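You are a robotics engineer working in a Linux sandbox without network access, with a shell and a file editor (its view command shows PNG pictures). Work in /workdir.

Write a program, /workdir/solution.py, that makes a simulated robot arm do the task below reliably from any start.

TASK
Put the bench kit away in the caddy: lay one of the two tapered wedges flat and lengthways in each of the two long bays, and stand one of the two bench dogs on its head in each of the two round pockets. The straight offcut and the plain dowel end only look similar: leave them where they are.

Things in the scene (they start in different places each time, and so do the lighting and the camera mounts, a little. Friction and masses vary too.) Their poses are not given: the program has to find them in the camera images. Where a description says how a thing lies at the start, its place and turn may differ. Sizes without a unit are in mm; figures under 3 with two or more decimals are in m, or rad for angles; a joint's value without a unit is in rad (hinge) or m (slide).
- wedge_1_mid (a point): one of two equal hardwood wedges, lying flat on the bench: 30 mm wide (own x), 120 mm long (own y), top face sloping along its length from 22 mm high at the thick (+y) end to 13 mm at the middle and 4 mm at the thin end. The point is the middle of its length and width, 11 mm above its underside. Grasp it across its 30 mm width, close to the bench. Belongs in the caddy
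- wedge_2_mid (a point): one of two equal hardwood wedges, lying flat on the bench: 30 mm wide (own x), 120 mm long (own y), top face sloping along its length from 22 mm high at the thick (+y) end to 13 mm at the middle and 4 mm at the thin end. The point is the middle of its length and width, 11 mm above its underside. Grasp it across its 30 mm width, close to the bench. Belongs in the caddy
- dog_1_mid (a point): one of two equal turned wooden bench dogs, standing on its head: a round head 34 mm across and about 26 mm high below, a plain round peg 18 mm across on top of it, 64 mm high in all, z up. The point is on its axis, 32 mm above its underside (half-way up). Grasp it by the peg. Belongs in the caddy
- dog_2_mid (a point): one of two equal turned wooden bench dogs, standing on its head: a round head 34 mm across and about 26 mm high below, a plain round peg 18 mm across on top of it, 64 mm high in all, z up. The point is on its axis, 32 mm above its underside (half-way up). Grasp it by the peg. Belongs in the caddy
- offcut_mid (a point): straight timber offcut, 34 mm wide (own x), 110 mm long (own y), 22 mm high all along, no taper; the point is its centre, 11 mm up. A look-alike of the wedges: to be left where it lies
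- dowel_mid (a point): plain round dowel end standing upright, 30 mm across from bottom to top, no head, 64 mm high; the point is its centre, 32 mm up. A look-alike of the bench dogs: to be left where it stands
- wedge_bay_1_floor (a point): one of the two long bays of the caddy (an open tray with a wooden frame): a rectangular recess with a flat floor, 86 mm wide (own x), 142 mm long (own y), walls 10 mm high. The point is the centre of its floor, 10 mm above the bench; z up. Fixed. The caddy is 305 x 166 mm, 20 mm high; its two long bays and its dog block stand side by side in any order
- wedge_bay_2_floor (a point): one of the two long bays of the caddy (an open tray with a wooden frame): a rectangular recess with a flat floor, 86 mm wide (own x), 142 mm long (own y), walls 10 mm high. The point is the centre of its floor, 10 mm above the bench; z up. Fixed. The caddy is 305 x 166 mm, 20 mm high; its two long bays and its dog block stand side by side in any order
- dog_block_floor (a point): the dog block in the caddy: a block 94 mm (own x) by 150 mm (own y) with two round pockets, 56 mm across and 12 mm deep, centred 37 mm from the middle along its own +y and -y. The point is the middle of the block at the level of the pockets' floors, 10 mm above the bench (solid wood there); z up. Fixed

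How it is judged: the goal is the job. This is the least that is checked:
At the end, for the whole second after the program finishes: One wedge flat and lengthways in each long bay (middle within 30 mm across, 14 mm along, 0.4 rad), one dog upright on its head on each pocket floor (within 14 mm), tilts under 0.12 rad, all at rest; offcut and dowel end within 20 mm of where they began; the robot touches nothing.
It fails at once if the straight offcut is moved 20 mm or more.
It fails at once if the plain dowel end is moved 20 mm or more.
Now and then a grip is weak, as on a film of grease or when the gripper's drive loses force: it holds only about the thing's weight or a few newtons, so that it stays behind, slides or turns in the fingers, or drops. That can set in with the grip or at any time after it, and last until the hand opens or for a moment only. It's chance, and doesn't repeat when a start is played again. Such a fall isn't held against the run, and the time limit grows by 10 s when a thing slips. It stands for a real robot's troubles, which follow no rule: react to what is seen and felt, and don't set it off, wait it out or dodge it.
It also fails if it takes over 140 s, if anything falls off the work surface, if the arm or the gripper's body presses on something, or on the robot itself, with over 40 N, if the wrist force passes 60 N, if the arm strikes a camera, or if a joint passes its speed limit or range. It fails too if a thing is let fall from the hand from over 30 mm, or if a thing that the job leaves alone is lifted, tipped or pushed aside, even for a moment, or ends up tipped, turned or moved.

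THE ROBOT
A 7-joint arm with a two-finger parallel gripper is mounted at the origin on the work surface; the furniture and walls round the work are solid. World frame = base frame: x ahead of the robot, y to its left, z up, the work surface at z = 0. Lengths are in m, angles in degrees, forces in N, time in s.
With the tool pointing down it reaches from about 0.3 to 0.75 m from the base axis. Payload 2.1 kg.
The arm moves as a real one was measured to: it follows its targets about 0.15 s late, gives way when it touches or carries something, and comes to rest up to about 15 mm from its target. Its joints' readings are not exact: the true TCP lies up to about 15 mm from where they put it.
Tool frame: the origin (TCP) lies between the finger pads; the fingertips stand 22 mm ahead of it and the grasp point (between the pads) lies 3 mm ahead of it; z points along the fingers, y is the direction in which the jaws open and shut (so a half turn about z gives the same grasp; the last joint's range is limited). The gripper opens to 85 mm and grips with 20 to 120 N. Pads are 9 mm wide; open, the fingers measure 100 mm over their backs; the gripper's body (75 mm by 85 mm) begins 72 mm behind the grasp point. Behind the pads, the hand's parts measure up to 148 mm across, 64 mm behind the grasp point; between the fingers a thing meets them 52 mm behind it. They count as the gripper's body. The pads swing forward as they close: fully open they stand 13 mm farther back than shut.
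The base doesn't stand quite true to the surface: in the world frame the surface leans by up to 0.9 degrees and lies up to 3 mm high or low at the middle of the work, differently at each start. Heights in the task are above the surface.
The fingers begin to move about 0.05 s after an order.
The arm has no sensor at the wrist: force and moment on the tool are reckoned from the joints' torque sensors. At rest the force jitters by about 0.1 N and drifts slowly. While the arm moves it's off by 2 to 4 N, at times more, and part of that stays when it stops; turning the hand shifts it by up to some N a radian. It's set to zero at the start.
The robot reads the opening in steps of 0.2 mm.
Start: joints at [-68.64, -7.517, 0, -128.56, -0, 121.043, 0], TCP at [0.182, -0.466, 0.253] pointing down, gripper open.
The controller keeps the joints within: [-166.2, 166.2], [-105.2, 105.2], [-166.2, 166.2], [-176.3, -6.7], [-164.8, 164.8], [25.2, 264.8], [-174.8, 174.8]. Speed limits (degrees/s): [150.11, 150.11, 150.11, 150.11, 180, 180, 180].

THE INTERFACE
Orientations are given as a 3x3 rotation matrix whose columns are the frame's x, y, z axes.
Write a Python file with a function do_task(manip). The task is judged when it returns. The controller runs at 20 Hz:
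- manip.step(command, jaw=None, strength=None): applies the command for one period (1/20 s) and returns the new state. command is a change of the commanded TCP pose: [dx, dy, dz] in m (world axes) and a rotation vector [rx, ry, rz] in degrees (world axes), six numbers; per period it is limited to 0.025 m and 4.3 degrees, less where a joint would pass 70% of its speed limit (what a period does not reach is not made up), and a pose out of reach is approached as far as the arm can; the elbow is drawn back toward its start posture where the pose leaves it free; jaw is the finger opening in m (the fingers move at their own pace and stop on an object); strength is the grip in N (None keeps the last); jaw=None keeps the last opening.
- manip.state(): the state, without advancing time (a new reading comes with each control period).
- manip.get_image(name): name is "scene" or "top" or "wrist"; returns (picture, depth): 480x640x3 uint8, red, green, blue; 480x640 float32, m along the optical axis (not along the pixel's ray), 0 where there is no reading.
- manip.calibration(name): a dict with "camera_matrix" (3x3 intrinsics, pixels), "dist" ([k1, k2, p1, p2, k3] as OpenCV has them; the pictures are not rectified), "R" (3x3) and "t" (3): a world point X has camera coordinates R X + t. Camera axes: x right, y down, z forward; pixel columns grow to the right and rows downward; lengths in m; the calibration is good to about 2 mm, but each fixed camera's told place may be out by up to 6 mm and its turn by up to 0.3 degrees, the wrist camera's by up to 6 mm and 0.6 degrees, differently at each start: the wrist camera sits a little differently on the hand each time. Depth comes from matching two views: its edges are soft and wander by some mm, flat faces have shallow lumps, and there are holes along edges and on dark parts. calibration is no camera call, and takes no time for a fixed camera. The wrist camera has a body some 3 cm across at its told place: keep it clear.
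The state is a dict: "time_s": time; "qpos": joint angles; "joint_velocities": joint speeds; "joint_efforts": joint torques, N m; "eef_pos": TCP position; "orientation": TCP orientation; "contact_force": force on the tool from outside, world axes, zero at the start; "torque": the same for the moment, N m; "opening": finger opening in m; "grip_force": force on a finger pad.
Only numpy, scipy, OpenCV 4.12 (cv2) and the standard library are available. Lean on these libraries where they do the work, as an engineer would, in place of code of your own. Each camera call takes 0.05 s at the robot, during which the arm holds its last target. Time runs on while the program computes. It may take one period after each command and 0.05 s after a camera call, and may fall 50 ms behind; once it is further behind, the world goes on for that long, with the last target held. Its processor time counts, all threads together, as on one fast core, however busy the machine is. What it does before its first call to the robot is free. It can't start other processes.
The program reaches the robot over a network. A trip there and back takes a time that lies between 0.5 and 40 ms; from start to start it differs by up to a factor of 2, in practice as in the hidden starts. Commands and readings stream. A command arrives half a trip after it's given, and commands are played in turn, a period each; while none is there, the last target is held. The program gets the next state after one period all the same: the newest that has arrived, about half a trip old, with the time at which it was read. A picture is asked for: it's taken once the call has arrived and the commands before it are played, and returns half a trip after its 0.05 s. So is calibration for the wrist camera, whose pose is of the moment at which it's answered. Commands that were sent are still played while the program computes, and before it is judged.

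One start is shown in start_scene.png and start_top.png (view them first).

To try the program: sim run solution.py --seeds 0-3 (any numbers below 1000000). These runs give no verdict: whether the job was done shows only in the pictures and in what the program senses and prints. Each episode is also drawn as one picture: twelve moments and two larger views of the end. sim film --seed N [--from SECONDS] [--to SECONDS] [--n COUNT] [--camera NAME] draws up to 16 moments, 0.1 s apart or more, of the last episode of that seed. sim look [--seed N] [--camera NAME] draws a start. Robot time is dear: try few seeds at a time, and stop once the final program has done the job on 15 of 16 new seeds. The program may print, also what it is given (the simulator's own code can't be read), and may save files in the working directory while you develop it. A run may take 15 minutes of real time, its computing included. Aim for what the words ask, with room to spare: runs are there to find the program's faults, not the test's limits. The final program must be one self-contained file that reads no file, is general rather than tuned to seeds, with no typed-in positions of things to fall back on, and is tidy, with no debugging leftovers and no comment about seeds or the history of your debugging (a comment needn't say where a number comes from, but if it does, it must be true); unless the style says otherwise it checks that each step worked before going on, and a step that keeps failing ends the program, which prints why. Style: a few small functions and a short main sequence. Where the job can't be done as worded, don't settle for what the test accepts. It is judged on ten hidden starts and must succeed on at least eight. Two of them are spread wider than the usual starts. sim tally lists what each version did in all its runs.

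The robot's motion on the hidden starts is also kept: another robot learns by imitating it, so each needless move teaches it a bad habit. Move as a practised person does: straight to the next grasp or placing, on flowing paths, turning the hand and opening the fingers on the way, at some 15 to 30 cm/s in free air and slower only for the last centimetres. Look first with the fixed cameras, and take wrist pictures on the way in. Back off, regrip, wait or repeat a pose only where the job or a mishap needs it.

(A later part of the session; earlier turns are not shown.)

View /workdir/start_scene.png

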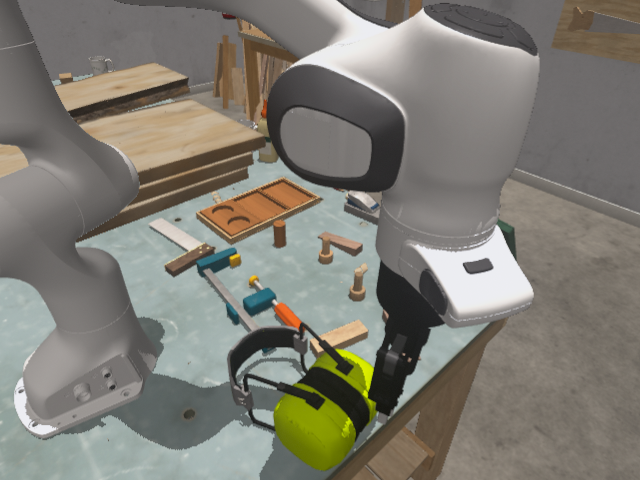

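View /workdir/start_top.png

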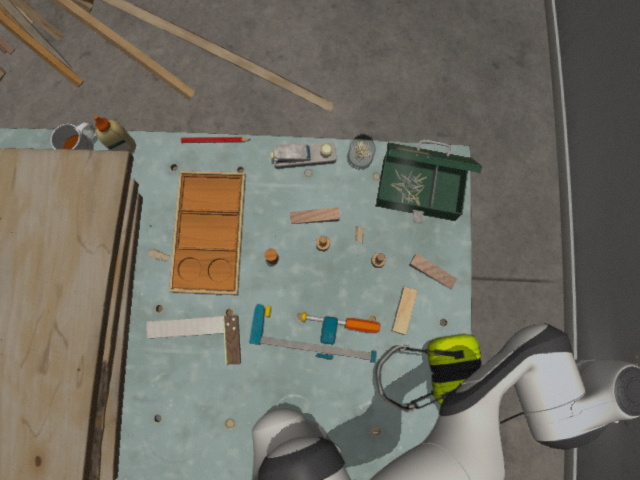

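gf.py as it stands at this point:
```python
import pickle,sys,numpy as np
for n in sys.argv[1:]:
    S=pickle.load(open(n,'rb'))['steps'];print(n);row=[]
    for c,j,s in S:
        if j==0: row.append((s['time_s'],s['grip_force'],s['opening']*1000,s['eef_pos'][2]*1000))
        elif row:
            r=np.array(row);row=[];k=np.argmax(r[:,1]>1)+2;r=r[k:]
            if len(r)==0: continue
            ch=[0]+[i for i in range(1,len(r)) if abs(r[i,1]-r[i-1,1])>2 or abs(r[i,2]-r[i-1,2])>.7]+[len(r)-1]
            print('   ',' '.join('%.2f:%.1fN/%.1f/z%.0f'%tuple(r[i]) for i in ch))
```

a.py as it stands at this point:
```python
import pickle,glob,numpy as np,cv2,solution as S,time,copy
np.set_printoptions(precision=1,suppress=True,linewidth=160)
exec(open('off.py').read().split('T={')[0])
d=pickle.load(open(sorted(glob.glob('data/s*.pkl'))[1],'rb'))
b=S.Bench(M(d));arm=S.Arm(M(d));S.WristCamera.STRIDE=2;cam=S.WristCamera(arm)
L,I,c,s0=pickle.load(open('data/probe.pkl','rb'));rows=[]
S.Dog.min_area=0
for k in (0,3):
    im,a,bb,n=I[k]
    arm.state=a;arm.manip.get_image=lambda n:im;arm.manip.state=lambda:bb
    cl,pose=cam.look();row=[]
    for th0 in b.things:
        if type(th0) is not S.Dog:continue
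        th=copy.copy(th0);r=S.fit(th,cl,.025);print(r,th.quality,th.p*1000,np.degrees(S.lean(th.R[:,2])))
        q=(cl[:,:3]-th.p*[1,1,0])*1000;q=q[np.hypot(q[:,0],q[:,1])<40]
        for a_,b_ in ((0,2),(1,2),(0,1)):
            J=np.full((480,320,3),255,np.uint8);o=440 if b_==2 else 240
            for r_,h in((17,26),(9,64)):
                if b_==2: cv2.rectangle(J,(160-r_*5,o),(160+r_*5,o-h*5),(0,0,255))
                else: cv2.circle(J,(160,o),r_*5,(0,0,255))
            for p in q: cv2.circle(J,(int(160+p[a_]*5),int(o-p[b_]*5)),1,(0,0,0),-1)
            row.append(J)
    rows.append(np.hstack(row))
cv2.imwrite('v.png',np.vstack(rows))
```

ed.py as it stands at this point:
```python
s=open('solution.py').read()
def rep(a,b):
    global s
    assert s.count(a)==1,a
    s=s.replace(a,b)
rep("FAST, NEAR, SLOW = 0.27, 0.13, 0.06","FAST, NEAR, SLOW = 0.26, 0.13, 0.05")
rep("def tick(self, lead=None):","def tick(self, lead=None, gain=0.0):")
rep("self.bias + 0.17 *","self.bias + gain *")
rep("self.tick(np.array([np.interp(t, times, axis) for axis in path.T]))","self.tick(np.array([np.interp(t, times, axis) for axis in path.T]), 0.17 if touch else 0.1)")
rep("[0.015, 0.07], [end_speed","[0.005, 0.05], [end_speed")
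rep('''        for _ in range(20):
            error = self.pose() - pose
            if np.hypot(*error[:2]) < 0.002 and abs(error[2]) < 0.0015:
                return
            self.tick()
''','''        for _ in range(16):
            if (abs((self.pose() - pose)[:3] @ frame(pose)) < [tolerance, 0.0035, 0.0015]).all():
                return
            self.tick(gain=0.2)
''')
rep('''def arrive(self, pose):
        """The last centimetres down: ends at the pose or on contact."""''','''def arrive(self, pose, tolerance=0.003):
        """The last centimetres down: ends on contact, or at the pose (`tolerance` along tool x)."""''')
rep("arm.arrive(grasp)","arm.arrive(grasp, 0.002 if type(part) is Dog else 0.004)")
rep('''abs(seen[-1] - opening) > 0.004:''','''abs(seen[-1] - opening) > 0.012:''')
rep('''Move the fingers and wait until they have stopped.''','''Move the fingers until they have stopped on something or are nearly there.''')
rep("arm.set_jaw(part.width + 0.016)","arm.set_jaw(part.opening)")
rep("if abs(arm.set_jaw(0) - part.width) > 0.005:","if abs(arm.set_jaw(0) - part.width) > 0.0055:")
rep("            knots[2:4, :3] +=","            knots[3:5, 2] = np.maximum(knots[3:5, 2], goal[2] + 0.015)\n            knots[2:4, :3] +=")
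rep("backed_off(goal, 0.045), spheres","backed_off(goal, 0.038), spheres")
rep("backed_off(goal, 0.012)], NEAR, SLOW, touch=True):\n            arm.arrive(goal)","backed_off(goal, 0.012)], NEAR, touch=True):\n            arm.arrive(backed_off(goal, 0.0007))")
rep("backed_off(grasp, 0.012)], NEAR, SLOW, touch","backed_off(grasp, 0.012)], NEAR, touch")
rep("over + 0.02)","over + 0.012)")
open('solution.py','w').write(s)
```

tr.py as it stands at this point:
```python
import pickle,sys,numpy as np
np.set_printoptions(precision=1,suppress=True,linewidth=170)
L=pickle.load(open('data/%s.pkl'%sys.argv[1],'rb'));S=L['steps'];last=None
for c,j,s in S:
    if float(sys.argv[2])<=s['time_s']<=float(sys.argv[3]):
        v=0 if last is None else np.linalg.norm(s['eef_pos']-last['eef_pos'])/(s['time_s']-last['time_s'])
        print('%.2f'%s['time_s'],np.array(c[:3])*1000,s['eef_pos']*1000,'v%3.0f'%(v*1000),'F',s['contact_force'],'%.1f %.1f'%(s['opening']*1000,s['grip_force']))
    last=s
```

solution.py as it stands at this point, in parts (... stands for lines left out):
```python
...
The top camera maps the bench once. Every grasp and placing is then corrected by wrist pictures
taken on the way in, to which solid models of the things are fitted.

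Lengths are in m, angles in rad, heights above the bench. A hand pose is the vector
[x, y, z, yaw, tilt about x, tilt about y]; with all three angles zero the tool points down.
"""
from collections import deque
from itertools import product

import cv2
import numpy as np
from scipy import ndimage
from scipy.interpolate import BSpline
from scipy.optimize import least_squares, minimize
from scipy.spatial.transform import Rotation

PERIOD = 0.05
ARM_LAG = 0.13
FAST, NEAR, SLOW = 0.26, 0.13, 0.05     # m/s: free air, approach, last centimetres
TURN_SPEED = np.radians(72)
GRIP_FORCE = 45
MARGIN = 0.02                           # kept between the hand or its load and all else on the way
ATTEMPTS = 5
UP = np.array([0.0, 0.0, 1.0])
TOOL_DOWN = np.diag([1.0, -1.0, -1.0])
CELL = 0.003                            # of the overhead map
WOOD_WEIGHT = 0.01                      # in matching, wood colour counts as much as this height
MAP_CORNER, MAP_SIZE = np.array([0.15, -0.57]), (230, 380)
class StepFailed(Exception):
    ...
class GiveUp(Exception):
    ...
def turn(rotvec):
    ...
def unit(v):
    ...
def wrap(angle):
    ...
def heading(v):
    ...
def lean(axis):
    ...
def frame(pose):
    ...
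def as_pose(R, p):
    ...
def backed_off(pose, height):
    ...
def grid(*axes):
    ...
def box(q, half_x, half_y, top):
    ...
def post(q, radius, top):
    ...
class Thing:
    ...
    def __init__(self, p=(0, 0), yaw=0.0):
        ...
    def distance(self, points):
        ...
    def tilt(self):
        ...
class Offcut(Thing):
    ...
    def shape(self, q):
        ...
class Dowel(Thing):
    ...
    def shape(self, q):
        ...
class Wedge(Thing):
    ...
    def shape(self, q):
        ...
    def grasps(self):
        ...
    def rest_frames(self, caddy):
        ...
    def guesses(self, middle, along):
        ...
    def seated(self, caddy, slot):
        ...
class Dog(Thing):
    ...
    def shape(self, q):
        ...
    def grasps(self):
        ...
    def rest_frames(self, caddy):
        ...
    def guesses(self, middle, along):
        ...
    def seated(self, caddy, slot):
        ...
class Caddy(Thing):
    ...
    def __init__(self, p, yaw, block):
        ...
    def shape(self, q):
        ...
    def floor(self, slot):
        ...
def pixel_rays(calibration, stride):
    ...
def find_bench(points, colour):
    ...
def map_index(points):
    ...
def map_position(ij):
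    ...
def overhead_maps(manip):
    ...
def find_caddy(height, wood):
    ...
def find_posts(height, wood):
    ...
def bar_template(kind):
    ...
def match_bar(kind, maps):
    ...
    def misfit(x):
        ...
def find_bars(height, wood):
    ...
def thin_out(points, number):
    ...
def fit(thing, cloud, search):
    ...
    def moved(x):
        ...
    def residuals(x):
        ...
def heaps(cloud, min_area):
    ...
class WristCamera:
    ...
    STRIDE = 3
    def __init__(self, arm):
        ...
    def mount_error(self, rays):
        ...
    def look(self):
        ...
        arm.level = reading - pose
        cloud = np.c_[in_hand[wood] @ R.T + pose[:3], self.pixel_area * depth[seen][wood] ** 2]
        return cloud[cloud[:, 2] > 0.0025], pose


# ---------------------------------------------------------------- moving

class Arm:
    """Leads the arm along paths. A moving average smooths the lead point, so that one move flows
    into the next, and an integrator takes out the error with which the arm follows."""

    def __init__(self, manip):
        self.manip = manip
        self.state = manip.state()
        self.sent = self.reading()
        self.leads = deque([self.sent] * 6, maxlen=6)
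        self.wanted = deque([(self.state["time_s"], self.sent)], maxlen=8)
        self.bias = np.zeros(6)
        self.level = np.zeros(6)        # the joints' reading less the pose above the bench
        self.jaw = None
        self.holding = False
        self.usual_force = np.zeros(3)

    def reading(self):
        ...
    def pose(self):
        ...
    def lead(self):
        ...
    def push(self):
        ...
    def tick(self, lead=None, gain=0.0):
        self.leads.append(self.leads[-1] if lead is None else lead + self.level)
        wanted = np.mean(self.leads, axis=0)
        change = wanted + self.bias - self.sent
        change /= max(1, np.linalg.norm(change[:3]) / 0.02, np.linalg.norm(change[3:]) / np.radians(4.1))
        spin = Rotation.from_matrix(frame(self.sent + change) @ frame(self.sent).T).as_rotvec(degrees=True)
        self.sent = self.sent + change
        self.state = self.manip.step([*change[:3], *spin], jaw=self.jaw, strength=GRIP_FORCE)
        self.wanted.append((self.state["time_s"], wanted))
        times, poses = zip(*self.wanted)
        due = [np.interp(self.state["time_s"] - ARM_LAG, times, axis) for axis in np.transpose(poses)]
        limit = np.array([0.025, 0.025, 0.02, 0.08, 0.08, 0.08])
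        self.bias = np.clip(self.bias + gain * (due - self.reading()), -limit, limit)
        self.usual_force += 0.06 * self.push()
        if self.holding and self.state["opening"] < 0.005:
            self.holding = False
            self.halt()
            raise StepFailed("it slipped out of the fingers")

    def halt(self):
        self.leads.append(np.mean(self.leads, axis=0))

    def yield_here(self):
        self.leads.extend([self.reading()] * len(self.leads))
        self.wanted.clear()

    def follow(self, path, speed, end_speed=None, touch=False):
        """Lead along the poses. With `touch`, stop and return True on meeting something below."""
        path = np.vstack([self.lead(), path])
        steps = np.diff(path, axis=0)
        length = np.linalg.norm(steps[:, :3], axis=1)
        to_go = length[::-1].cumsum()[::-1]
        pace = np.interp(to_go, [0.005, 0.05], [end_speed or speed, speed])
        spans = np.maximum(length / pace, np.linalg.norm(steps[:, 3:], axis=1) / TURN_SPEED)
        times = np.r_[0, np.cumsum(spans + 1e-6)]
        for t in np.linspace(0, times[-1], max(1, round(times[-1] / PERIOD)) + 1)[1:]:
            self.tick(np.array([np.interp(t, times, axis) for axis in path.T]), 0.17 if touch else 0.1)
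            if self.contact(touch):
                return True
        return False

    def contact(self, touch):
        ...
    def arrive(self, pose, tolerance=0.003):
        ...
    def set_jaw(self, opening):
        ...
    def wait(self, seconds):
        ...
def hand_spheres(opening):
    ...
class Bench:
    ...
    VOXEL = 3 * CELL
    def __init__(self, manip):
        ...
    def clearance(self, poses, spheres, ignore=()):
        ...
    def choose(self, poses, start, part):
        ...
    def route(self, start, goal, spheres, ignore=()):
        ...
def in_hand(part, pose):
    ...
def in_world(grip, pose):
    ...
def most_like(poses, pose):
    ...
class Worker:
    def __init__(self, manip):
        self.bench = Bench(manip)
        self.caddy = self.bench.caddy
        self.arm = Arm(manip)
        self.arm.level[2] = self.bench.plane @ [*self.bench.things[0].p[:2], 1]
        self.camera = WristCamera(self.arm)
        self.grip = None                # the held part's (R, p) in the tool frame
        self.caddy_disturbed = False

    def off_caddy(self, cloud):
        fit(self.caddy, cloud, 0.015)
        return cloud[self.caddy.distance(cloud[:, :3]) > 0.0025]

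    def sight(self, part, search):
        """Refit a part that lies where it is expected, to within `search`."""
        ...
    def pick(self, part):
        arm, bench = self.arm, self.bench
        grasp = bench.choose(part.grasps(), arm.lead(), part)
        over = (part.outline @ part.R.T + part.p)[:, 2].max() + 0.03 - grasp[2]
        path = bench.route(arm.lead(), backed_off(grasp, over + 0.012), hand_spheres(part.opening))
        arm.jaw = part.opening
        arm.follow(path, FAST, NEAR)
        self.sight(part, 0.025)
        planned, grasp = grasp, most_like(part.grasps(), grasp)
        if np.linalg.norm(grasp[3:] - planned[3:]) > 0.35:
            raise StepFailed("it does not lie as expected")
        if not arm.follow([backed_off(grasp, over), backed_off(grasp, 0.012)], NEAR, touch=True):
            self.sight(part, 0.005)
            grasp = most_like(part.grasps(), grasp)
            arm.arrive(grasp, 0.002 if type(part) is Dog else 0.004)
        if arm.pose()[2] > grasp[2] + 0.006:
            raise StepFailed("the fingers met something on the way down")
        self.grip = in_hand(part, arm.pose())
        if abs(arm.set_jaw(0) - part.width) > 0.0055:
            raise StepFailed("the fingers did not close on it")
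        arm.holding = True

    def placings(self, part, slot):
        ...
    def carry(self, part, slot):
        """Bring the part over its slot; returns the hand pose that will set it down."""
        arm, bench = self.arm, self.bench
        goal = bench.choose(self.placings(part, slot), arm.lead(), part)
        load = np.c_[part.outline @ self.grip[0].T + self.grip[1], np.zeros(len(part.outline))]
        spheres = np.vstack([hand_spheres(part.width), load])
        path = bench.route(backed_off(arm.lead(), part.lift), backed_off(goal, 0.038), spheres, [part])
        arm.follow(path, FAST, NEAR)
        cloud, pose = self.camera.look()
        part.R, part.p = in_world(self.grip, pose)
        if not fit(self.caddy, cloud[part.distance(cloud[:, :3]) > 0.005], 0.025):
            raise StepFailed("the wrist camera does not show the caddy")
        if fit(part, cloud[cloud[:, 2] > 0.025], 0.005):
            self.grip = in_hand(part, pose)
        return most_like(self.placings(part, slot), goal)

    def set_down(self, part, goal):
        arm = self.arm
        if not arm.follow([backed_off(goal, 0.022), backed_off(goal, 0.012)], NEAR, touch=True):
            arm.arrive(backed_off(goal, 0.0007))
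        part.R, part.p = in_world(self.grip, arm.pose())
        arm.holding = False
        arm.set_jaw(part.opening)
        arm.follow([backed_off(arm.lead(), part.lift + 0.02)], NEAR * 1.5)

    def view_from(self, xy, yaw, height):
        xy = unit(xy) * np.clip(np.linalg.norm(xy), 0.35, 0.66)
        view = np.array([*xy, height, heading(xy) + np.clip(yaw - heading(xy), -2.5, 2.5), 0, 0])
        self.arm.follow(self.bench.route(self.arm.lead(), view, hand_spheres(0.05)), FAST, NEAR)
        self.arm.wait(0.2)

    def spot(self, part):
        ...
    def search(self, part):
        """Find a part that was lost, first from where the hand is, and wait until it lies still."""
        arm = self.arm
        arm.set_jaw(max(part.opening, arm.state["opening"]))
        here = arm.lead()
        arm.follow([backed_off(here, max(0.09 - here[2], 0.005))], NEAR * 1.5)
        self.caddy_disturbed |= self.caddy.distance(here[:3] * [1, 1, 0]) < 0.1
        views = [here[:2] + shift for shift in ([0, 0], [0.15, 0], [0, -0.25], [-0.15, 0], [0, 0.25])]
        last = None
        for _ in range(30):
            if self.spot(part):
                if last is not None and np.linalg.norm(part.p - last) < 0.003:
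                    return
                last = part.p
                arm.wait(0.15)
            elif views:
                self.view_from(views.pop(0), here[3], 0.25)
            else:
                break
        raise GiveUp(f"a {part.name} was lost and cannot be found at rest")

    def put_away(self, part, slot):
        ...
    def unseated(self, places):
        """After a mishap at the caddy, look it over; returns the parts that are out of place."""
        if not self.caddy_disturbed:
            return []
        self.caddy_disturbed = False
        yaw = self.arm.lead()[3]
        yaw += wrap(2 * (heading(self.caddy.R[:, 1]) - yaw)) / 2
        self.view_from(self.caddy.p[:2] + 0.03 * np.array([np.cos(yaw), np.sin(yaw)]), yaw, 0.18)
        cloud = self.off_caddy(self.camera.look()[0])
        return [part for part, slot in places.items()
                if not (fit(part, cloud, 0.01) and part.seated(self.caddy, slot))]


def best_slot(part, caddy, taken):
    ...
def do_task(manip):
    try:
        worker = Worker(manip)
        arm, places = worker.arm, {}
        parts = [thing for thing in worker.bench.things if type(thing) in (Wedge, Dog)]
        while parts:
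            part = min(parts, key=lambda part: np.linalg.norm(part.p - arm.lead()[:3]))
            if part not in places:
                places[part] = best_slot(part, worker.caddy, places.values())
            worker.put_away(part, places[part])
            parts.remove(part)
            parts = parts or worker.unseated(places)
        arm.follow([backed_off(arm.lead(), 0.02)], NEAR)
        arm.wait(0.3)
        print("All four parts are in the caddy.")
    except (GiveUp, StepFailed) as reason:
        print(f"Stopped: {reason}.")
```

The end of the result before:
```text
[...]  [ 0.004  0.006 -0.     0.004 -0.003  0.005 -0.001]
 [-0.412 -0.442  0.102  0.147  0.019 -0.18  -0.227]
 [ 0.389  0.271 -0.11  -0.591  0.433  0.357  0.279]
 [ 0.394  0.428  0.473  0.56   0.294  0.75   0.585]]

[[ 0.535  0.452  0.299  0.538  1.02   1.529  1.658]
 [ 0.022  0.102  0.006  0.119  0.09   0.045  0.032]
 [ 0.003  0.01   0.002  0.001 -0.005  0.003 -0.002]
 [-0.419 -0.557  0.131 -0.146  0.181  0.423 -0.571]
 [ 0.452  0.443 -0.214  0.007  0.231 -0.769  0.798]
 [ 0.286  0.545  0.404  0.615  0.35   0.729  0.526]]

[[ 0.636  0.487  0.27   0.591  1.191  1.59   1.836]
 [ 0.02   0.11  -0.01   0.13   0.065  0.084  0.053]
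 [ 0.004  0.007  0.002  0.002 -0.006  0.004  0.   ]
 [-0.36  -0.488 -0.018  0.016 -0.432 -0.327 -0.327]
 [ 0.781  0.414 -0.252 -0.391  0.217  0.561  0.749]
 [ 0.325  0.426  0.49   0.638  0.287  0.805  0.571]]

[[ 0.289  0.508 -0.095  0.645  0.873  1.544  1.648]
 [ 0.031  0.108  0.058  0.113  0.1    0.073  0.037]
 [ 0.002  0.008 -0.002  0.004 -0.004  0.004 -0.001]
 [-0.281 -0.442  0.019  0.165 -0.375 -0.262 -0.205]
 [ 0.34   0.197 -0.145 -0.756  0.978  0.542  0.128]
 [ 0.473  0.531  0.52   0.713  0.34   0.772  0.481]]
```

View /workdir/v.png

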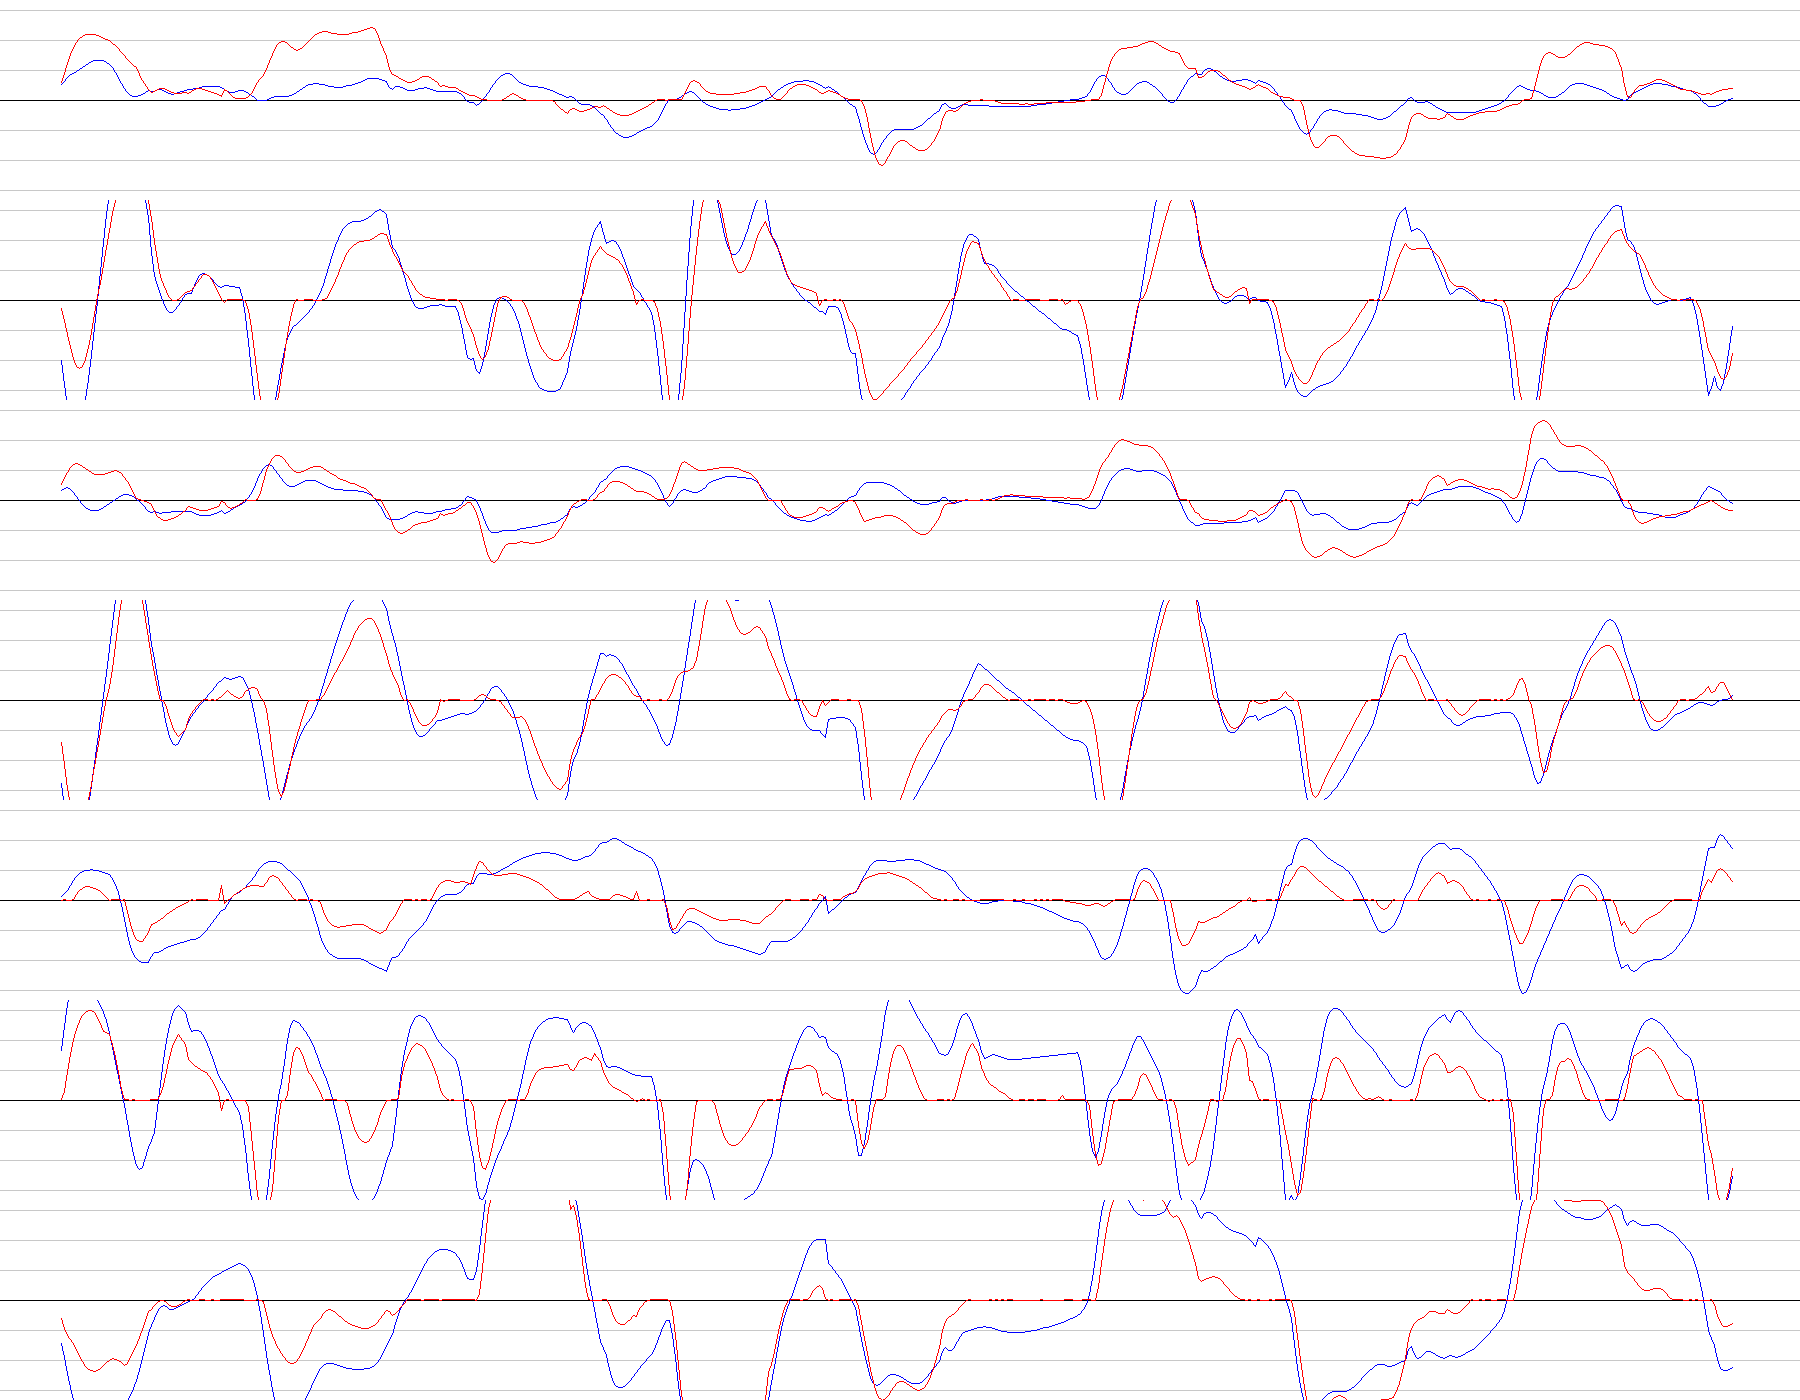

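```bash
cd /workdir; cat > ed.py <<'E'
s=open('solution.py').read()
def rep(a,b):
    global s
    assert s.count(a)==1,a
    s=s.replace(a,b)
rep("ARM_LAG = 0.13\n",'''ARM_LAG = 0.14                          # s
EXTRA_LAG = np.array([0, 0.06, 0, 0.07, 0.04, 0.03, 0])                 # s, joint by joint
STICTION = np.radians([0.25, 0.35, 0.15, 0.4, 0.8, 1.2, 1.3])           # lead at which a joint moves
LINKS = [(0, 0.333, 0), (0, 0, -90), (0, 0.316, 90), (0.0825, 0, 90), (-0.0825, 0.384, -90),
         (0, 0, 90), (0.088, 0, 90)]                                    # modified DH: a, d, alpha
''')
rep('''class Arm:
    """Leads the arm along paths. A moving average smooths the lead point, so that one move flows
    into the next, and an integrator takes out the error with which the arm follows."""
''','''def jacobian(state):
    """Change of the hand pose per turn of each joint."""
    R, p, columns = np.eye(3), np.zeros(3), []
    for (a, d, alpha), q in zip(LINKS, state["qpos"]):
        p = p + a * R[:, 0]
        R = R @ Rotation.from_euler("XZ", [alpha, q], degrees=True).as_matrix()
        p = p + d * R[:, 2]
        columns.append([*np.cross(R[:, 2], state["eef_pos"] - p), *R[[2, 0, 1], 2]])
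    return np.transpose(columns)


class Arm:
    """Leads the arm along paths. A moving average smooths the lead point, so that one move flows
    into the next. The joints' lag and stiction are fed forward; an integrator takes out the rest."""
''')
rep("        self.bias = np.zeros(6)\n","        self.bias = np.zeros(6)\n        self.sense = np.zeros(7)        # which way each joint last had to turn, -1 to 1\n")
rep('''        change = wanted + self.bias - self.sent
''','''        J = jacobian(self.state)
        joint_step = np.linalg.pinv(J, 0.02) @ (wanted - self.wanted[-1][1])
        self.sense = np.clip(self.sense + np.clip(joint_step / np.radians(0.25), -0.6, 0.6), -1, 1)
        change = wanted + J @ (STICTION * self.sense + EXTRA_LAG * joint_step / PERIOD) + self.bias - self.sent
''')
rep("        self.wanted.clear()\n","        self.wanted.extend([(self.state[\"time_s\"], self.reading())] * len(self.wanted))\n")
rep("0.17 if touch else 0.1","0.15 if touch else 0.08")
rep('''        self.grip = in_hand(part, arm.pose())
        if abs(''','''        if abs(''')
rep('''        arm.holding = True
''','''        self.grip = in_hand(part, arm.pose())
        arm.holding = True
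''')
open('solution.py','w').write(s)
E
python3 ed.py; cat solution.py tail.py > dev.py; sim run dev.py --seeds 7-9 | grep -v drawn;python3 gf.py $(ls -t data/r*.pkl|head -3); grep -h arrive $(ls -t data/r*.txt|head -3)
```

```text
seed 7: ran (31.07 s, 0.53 s of it while the program computed)
  peaks (forces smoothed over 0.04 s; joint_speed as a share of its limit): {'wrist_N': 7.03, 'joint_speed': 0.34}
  printed:
    23.2 s, wedge: it slipped out of the fingers
    All four parts are in the caddy.
    /workdir/data/r20442014 t=29.8
    0.54 mount [-0.2  1.6 -0.3]
    7.91 seated wedge True [ 2.4 -0.3  0.2] tilt 0.5
    13.18 seated bench dog True [ 5.3 -1.5 -0.3] tilt 0.4
    19.79 seated bench dog True [-0.9 -1.8 -0.3] tilt 0.2
    24.21 seated wedge False [ -22.3 -347.1   -9.7] tilt 1.4
    29.32 seated wedge True [-0.7  1.7  0.2] tilt 0.2
seed 8: ran (26.83 s, 0.47 s of it while the program computed)
  peaks (forces smoothed over 0.04 s; joint_speed as a share of its limit): {'wrist_N': 14.42, 'joint_speed': 0.33}
  printed:
    All four parts are in the caddy.
    /workdir/data/r20427177 t=25.5
    0.69 mount [ 1.1  2.1 -0.9]
    7.35 seated bench dog True [-0.4 -4.2 -0.3] tilt 0.1
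    12.12 seated bench dog True [ 4.2 -0.9 -0.3] tilt 0.5
    17.23 seated wedge True [1.5 0.3 0.1] tilt 0.2
    25.08 seated wedge True [ 0.7 -1.7  0.1] tilt 0.2
seed 9: ran (28.4 s, 0.44 s of it while the program computed)
  peaks (forces smoothed over 0.04 s; joint_speed as a share of its limit): {'wrist_N': 13.2, 'joint_speed': 0.51}
  printed:
    All four parts are in the caddy.
    /workdir/data/r20433953 t=27.1
    0.66 mount [-0.7 -2.4 -1.7]
    8.82 seated bench dog True [ 0.4  3.3 -0.3] tilt 0.3
    14.03 seated wedge True [ 3.2 -3.5  0.4] tilt 0.1
    19.74 seated wedge True [ 1.5 -5.1  0.2] tilt 0.3
    26.65 seated bench dog True [ 2.4  0.1 -0.2] tilt 0.1
3 run
data/r20442014.pkl
    3.90:45.9N/27.5/z27 7.51:45.7N/27.5/z45
    10.62:44.2N/15.7/z60 12.62:45.2N/15.5/z71
    16.53:44.1N/15.5/z59 19.23:43.9N/15.5/z74
    22.75:46.5N/27.3/z32 22.90:10.8N/29.4/z32 22.95:2.0N/29.9/z33 23.15:0.0N/23.2/z49 23.20:0.0N/11.2/z55 23.25:0.0N/0.9/z59 23.25:0.0N/0.9/z59
    26.16:46.3N/27.5/z30 28.92:45.9N/27.5/z45
data/r20433953.pkl
    3.91:44.4N/15.7/z56 8.27:44.2N/15.7/z62
    11.72:45.7N/27.5/z27 13.62:45.8N/27.5/z37
    17.23:45.3N/27.7/z26 19.33:47.1N/27.7/z35
    23.09:44.2N/15.5/z55 26.10:43.9N/15.5/z66
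data/r20427177.pkl
    3.84:44.3N/15.7/z59 6.80:47.1N/15.7/z68 6.80:47.1N/15.7/z68
    10.01:44.2N/15.8/z56 11.56:44.0N/15.8/z67
    14.67:46.4N/27.2/z31 16.82:46.4N/27.2/z42
    21.03:46.3N/27.5/z29 24.68:45.9N/27.5/z40
3.55 arrive err [ 1.6  1.1  1.3  0.3 -0.2 -0.3] push [-0.3 -0.9  0.2] level [ 0.   0.   3.   0.  -0.  -1.3]
7.51 arrive err [ 3.5 -0.6  1.5 -0.8 -0.3 -0.4] push [0.  0.7 1.3] level [ 0.   0.   9.1  0.   0.8 -1.7]
10.22 arrive err [ 1.2 -0.4  1.4 -0.1 -0.1  0. ] push [ 0.2  0.2 -0.2] level [ 0.   0.   9.4  0.   0.4 -1.6]
12.62 arrive err [ 1.2 -2.8 -0.1 -0.5 -0.  -0.5] push [-1.   0.8 -0.6] level [ 0.   0.  10.1  0.   0.9 -1.7]
16.13 arrive err [ 0.9  0.8  1.8  0.2  0.3 -0. ] push [ 0.  -0.1  0.1] level [ 0.   0.   7.2  0.   0.2 -1.4]
19.23 arrive err [ 2.2  2.1  1.8  0.2  0.2 -0.5] push [ 1.2  0.6 -0.1] level [ 0.   0.   8.8  0.   0.8 -1.5]
22.40 arrive err [ 1.9  1.5  1.4  0.2  0.3 -0.2] push [0.8 0.4 0.4] level [ 0.   0.   6.8  0.  -0.1 -2. ]
25.81 arrive err [ 1.6 -1.5  1.5 -0.1  0.1  0. ] push [ 0.4 -0.   0.3] level [ 0.   0.   7.5  0.  -0.  -1.9]
28.92 arrive err [0.8 2.3 0.4 0.1 0.1 0.1] push [ 0.   0.9 -0.1] level [ 0.   0.  11.4  0.   0.7 -1.8]
3.51 arrive err [-0.6 -1.5  1.2 -0.3 -0.4  0.1] push [ 1.4 -0.2 -0. ] level [ 0.   0.   5.6  0.  -1.5 -0.1]
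8.27 arrive err [ 0.6  3.1  0.7 -0.2  0.5 -0.2] push [0.1 0.8 0.6] level [ 0.   0.  -0.4  0.  -0.4 -0.8]
11.38 arrive err [ 1.4  1.7  1.1  0.9 -0.1 -0. ] push [-0.5  0.4  0.8] level [ 0.   0.   1.1  0.  -0.8 -0.4]
13.62 arrive err [-0.8 -2.4  0.6  1.5 -0.2  0.8] push [-1.9  0.4 -1. ] level [ 0.   0.   1.2  0.  -0.8 -0.7]
16.88 arrive err [ 3.1 -0.4  0.   0.3 -0.1 -0.3] push [ 1.5 -0.6  0.1] level [ 0.   0.   3.2  0.  -1.2 -0.3]
19.33 arrive err [-0.7 -5.3 -0.5 -0.3 -0.3  0.7] push [-3.6 -1.2 11.6] level [ 0.   0.   2.   0.  -0.7 -0.6]
22.69 arrive err [-0.   0.8  1.6  0.2  0.3 -0. ] push [ 1.4 -0.9  0.7] level [ 0.   0.   3.1  0.  -1.4 -0.4]
26.10 arrive err [ 2.   0.5  1.9 -0.2 -0.1 -0.2] push [0.4 0.9 0.4] level [ 0.   0.   1.1  0.  -1.1 -0.8]
3.44 arrive err [ 0.6 -0.5  1.4 -0.2 -0.1 -0.2] push [-0.  -0.3  0.2] level [ 0.   0.   4.8 -0.  -1.3 -0.4]
6.80 arrive err [-0.8 -6.8 -1.3 -0.8 -0.1  1.1] push [-8.6 -5.  26.6] level [ 0.   0.   3.7 -0.  -0.4 -1.2]
9.66 arrive err [ 0.2 -1.4  1.3 -0.1 -0.3 -0.1] push [ 0.4  0.3 -0.2] level [ 0.   0.   3.7 -0.  -0.6 -1.2]
11.56 arrive err [-0.8 -0.6 -0.5 -0.5  0.5 -0.1] push [-0.5 -1.2 -1.6] level [ 0.   0.   3.8 -0.  -0.4 -1.2]
14.32 arrive err [ 2.4 -1.   1.3 -0.1 -0.1 -0.3] push [0.2 0.1 0. ] level [ 0.   0.   4.  -0.  -0.9 -0.9]
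16.82 arrive err [-1.3 -2.9  0.7 -1.  -0.3  0.8] push [-1.6  0.2 -0.4] level [ 0.   0.   3.7 -0.  -0.5 -1.2]
20.68 arrive err [ 2.5 -0.2  1.9  0.   0.4 -0.4] push [-0.1 -0.5 -0.3] level [ 0.   0.   4.2 -0.  -1.3 -0.5]
24.68 arrive err [ 2.1  0.4  1.  -0.1 -0.4 -0.4] push [0.7 0.8 0.2] level [ 0.   0.   4.  -0.  -0.7 -1.3]
```

```bash
cd /workdir; cat > pl.py <<'E'
import pickle,sys,numpy as np,cv2
rows=[]
for n in sys.argv[1:]:
    L=pickle.load(open(n,'rb'));S=[s for c,j,s in L['steps']];t=np.array([s['time_s'] for s in S]);p=np.array([s['eef_pos'] for s in S])
    v=np.linalg.norm(np.diff(p,axis=0),axis=1)/np.diff(t)
    A=np.full((620,1900,3),255,np.uint8);k=1850/t[-1]
    for g in (0,.1,.2,.3): cv2.line(A,(0,int(210-g*500)),(1900,int(210-g*500)),(200,200,200))
    cv2.polylines(A,[np.int32(np.c_[t[1:]*k,210-v*500])],0,(255,0,0));cv2.polylines(A,[np.int32(np.c_[t*k,210-p[:,2]*1000])],0,(0,0,255))
    cv2.polylines(A,[np.int32(np.c_[t*k,[210-s['opening']*1000 for s in S]])],0,(0,150,0))
    for q in L['pics']: cv2.circle(A,(int(q[2]['time_s']*k),215),3,0,-1)
    cv2.polylines(A,[np.int32(np.c_[420-p[:,1]*1100,615-(p[:,0]-.33)*1100][p[:,0]>.32])],0,(0,0,0))
    cv2.polylines(A,[np.int32(np.c_[1400-p[:,1]*1300,600-p[:,2]*1300])],0,(0,0,0))
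    rows.append(A)
cv2.imwrite('v.png',np.vstack(rows))
E
python3 pl.py data/r20427177.pkl data/r20442014.pkl;python3 tr.py r20427177 5.7 7.3
```

View /workdir/v.png

```text
5.74 [ 1.4 12.6 -0.3] [420.4  93.6 129.1] v279 F [-0.  -0.9 -0.3] 15.7 43.9
5.79 [ 1.4 13.  -0.4] [420.3 107.2 129.1] v272 F [ 1.1 -0.7 -0.4] 15.7 43.9
5.84 [ 1.4 13.2 -0.6] [420.5 120.4 128.7] v264 F [ 0.1 -0.6 -1. ] 15.7 43.9
5.89 [ 1.5 13.2 -0.7] [421.1 133.4 128.2] v261 F [-0.5 -0.3 -0.4] 15.7 43.9
5.94 [ 1.4 13.  -1.1] [422.1 146.4 127.8] v261 F [ 0.4 -0.6  0.9] 15.7 43.9
5.99 [ 1.1 12.5 -1.5] [423.4 159.4 127.3] v261 F [-0.8 -1.  -0.2] 15.7 43.9
6.04 [ 0.8 11.6 -2.1] [424.7 172.3 126.7] v259 F [-0.2 -1.7 -0.8] 15.7 43.9
6.09 [ 1.  10.7 -2.7] [425.9 185.  125.9] v255 F [ 0.4 -1.   0.1] 15.7 43.9
6.14 [ 2.6  9.9 -3.2] [427.  197.2 124.6] v247 F [ 1.2 -1.3 -0.1] 15.7 43.9
6.25 [ 2.6  8.2 -4.4] [428.8 221.1 119.7] v226 F [0.9 1.1 0.2] 15.7 43.9
6.30 [ 2.5  5.9 -5.2] [429.1 228.8 116.6] v166 F [0.2 2.  1. ] 15.7 43.9
6.35 [ 0.2  2.1 -6.8] [429.5 233.6 113.3] v117 F [0.1 2.1 0.9] 15.7 43.9
6.40 [ 0.1 -0.3 -7.3] [430.2 236.6 109.8] v 94 F [0.3 1.1 1.1] 15.7 43.9
6.45 [ 0.6 -1.6 -5.7] [431.2 238.7 105.6] v 95 F [1.1 1.6 1.5] 15.7 43.9
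6.50 [ 0.9 -2.  -5. ] [431.9 239.5 100.2] v111 F [1.2 1.  1.6] 15.7 43.9
6.55 [ 0.6 -0.8 -3.9] [432.5 239.2  93.7] v130 F [-0.1  0.6  1.2] 15.7 43.9
6.60 [ 0.   0.2 -3. ] [433.3 237.9  87. ] v138 F [-0.3  0.6  0.1] 15.7 43.9
6.65 [ 0.2  0.3 -1.9] [434.5 236.2  80.6] v134 F [-0.2  0.6 -0.2] 15.7 43.9
6.70 [0.8 0.7 0.2] [435.8 234.8  74.9] v119 F [ 0.2  0.8 -0.3] 15.7 43.9
6.75 [0.5 1.3 0. ] [436.7 234.2  70.4] v 94 F [ 0.8  0.2 -0.2] 15.7 43.9
6.80 [0.4 1.5 0.6] [437.5 234.7  67.7] v 58 F [-8.8 -5.1 28.4] 15.7 47.1
6.85 [-0.2 -5.5  0.4] [439.  236.4  68.5] v 48 F [ 0.8 -0.3 -0.4] 15.5 44.2
6.90 [-0.  0.  0.] [439.5 238.5  68.9] v 44 F [ 1.3  0.6 -0.1] 21.5 0.0
6.95 [-0.  0.  0.] [439.3 239.3  68.8] v 17 F [ 0.9  0.7 -0.6] 28.9 0.0
7.00 [-0. -0. -0.] [439.6 238.7  68.5] v 15 F [ 0.8  1.  -0.3] 36.5 0.0
7.05 [-1.4 -1.6  4.1] [440.1 237.2  68.2] v 31 F [ 0.6  1.9 -0.7] 44.0 0.0
7.10 [-1.6 -1.8  5.7] [440.9 235.8  68. ] v 33 F [ 0.3  2.2 -0.7] 45.9 0.0
7.15 [-1.5 -2.   7.3] [441.7 234.8  68.1] v 25 F [-0.   1.7 -1.2] 45.9 0.0
7.20 [ 0.  -1.1  8.5] [442.9 234.7  69.3] v 34 F [-0.3  1.2 -2. ] 45.9 0.0
7.25 [ 0.6 -0.2 10. ] [444.  234.8  72.2] v 62 F [ 0.1  0.9 -3.2] 45.9 0.0
7.30 [ 0.6  0.3 11.8] [445.1 234.5  77.2] v103 F [-0.4  0.9 -4.1] 45.9 0.0
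```

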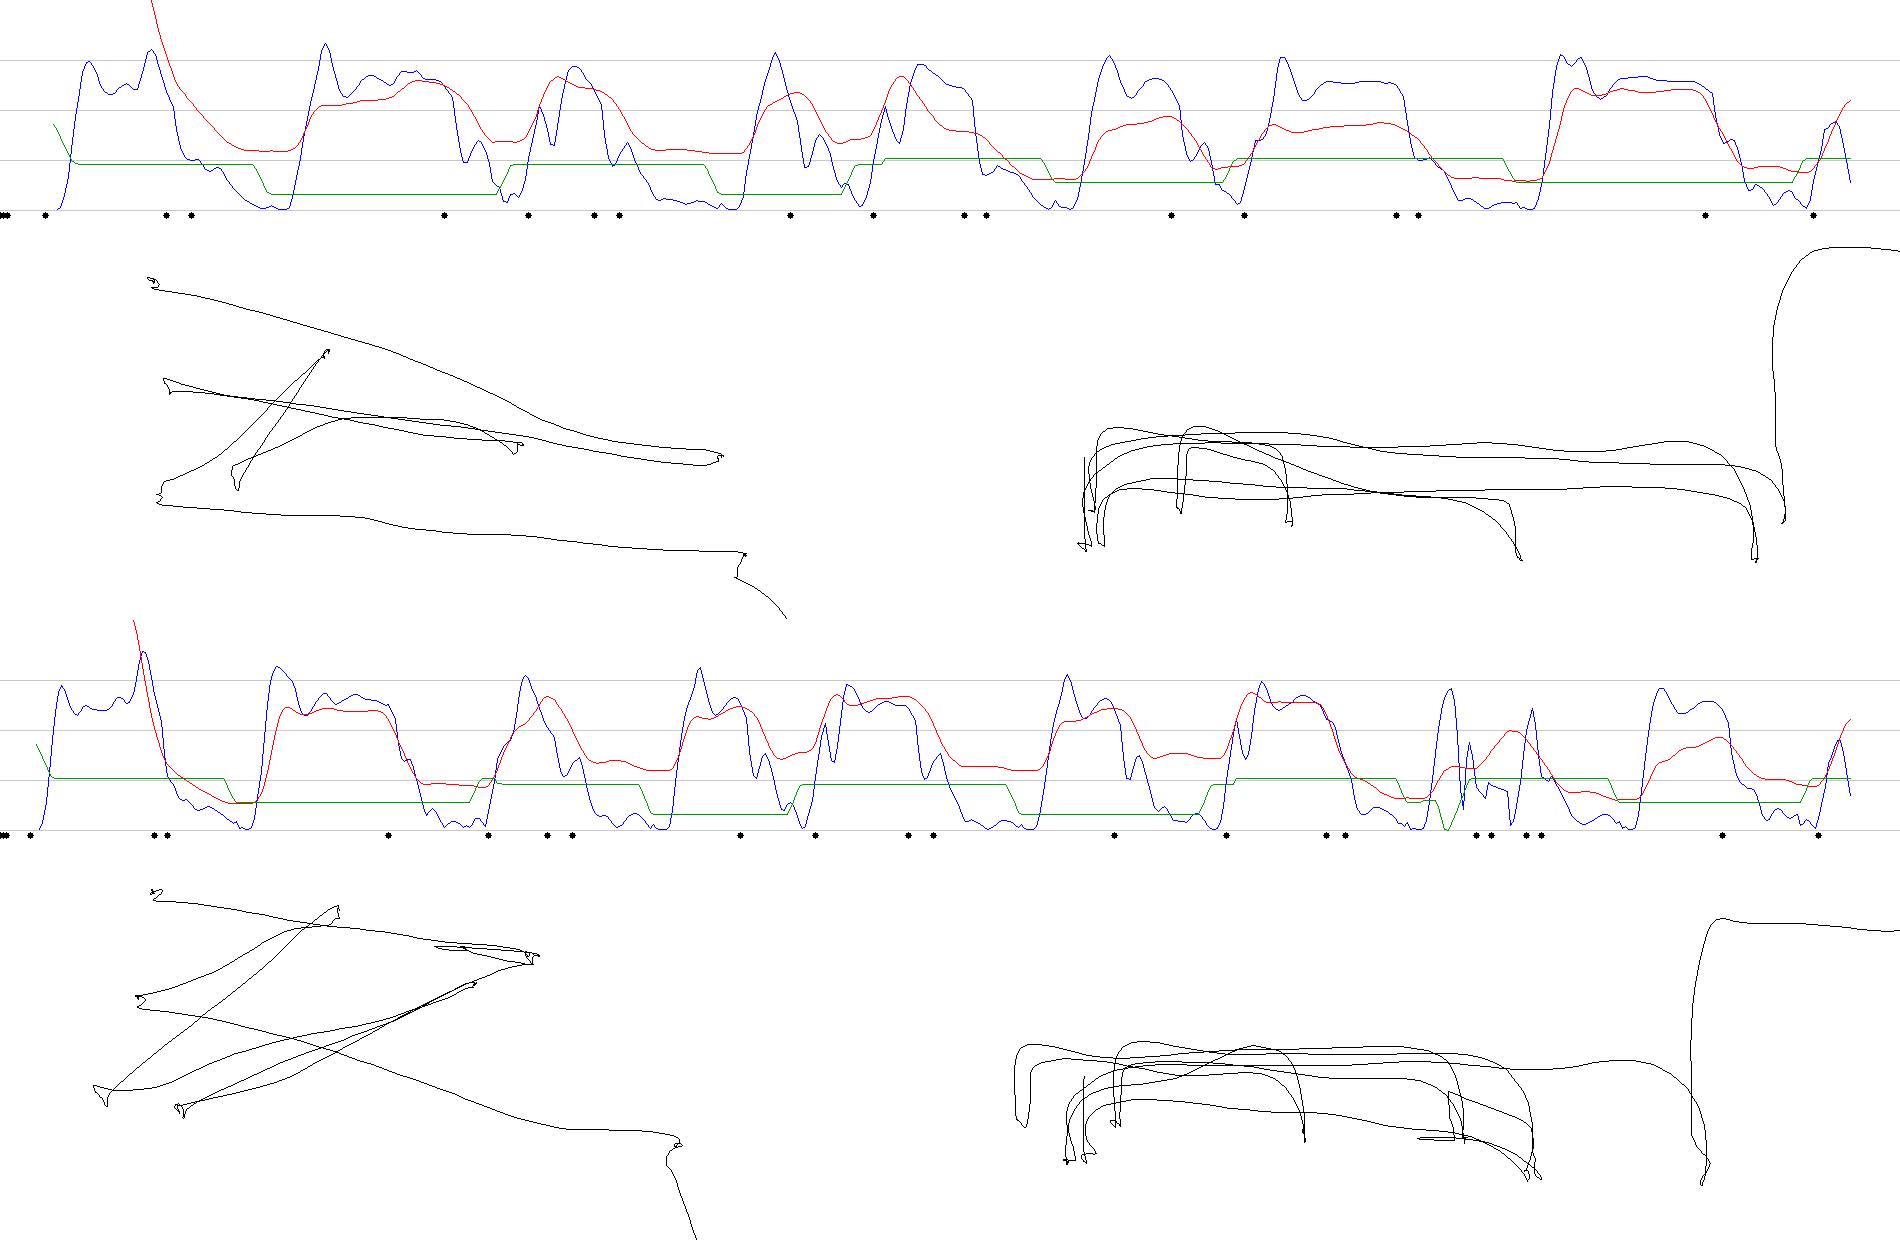

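```bash
cd /workdir; cat > ed.py <<'E'
s=open('solution.py').read()
def rep(a,b):
    global s
    assert s.count(a)==1,a
    s=s.replace(a,b)
rep("TURN_SPEED =","ACCELERATION = 0.4                      # m/s^2\nTURN_SPEED =")
rep("FAST, NEAR, SLOW = 0.26, 0.13, 0.05","FAST, NEAR, SLOW = 0.26, 0.10, 0.04")
rep('''        to_go = length[::-1].cumsum()[::-1]
        pace = np.interp(to_go, [0.015, 0.07], [end_speed or speed, speed])
'''.replace("0.015, 0.07","0.005, 0.05"),'''        gone = length.cumsum() - length / 2
        start_speed = max(np.linalg.norm((self.leads[-1] - self.leads[-2])[:3]) / PERIOD, SLOW)
        pace = np.sqrt(np.minimum(start_speed ** 2 + 2 * ACCELERATION * gone,
                                  (end_speed or speed) ** 2 + 2 * ACCELERATION * (length.sum() - gone)))
        pace = np.minimum(pace, speed)
''')
rep("        path = np.vstack([self.lead(), path])\n","        path = np.vstack([self.lead(), path])\n        path = ndimage.zoom(path, (4, 1), order=1, mode=\"nearest\") if False else path\n") if 0 else None
rep('''        path = np.vstack([self.lead(), path])
''','''        corners = np.vstack([self.lead(), path])
        path = np.vstack([*(np.linspace(a, b, 4, endpoint=False) for a, b in pairwise(corners)), corners[-1]])
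''')
rep("import product","import pairwise, product")
rep("            self.halt()\n","")
rep('''    def halt(self):
        self.leads.append(np.mean(self.leads, axis=0))

''','')
rep("0.15 if touch else 0.08","0.15 if touch else 0.07")
rep('''        arm.follow([backed_off(arm.lead(), part.lift + 0.02)], NEAR * 1.5)
''','''        self.rise = part.lift + 0.005
''')
rep('''    def off_caddy(''','''    def travel(self, goal, spheres, ignore=()):
        """Straight up off whatever is between the fingers, then on a clear arc to the goal."""
        start, self.rise = backed_off(self.arm.lead(), self.rise), 0.0
        self.arm.follow(self.bench.route(start, goal, spheres, ignore), FAST, NEAR)

    def off_caddy(''')
rep("        self.caddy_disturbed = False\n\n    def travel","        self.rise = 0.0                 # how far the next move must go straight up\n        self.caddy_disturbed = False\n\n    def travel")
rep('''        path = bench.route(arm.lead(), backed_off(grasp, over + 0.012), hand_spheres(part.opening))
        arm.jaw = part.opening
        arm.follow(path, FAST, NEAR)
''','''        arm.jaw = part.opening
        self.travel(backed_off(grasp, over + 0.012), hand_spheres(part.opening))
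''')
rep('''        spheres = np.vstack([hand_spheres(part.width), load])
        path = bench.route(backed_off(arm.lead(), part.lift), backed_off(goal, 0.038), spheres, [part])
        arm.follow(path, FAST, NEAR)
''','''        self.rise = part.lift
        self.travel(backed_off(goal, 0.038), np.vstack([hand_spheres(part.width), load]), [part])
''')
rep("self.arm.follow(self.bench.route(self.arm.lead(), view, hand_spheres(0.05)), FAST, NEAR)","self.travel(view, hand_spheres(0.05))")
rep('''        arm.follow([backed_off(here, max(0.09 - here[2], 0.005))], NEAR * 1.5)
''','''        arm.follow([backed_off(here, max(0.11 - here[2], 0.0))], FAST, NEAR)
        self.rise = 0.0
''')
rep("arm.follow([backed_off(arm.lead(), 0.02)], NEAR)","arm.follow([backed_off(arm.lead(), worker.rise + 0.03)], FAST, SLOW)")
open('solution.py','w').write(s)
E
python3 ed.py; cat > a.py <<'E'
import pickle,glob,numpy as np,cv2,solution as S
class M:
    def __init__(s,L): s.L=L;s.k=-1
    def calibration(s,n): return s.L['cal_'+n][0]
    def get_image(s,n): s.k+=1;return s.L['pics'][s.k][1]
    def state(s): return s.L['cal_top'][1]
if __name__=='__main__':
  o=[]
  for f in ('r20427177','r20442014'):
    b=S.Bench(M(pickle.load(open('data/%s.pkl'%f,'rb'))))
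    o.append(cv2.resize(cv2.applyColorMap(np.uint8(np.clip(b.clutter/.23,0,1)*255),cv2.COLORMAP_TURBO)[::-1,::-1],None,fx=2.5,fy=2.5))
  cv2.imwrite('v.png',np.hstack(o))
E
python3 a.py; cp a.py replay.py
```

View /workdir/v.png

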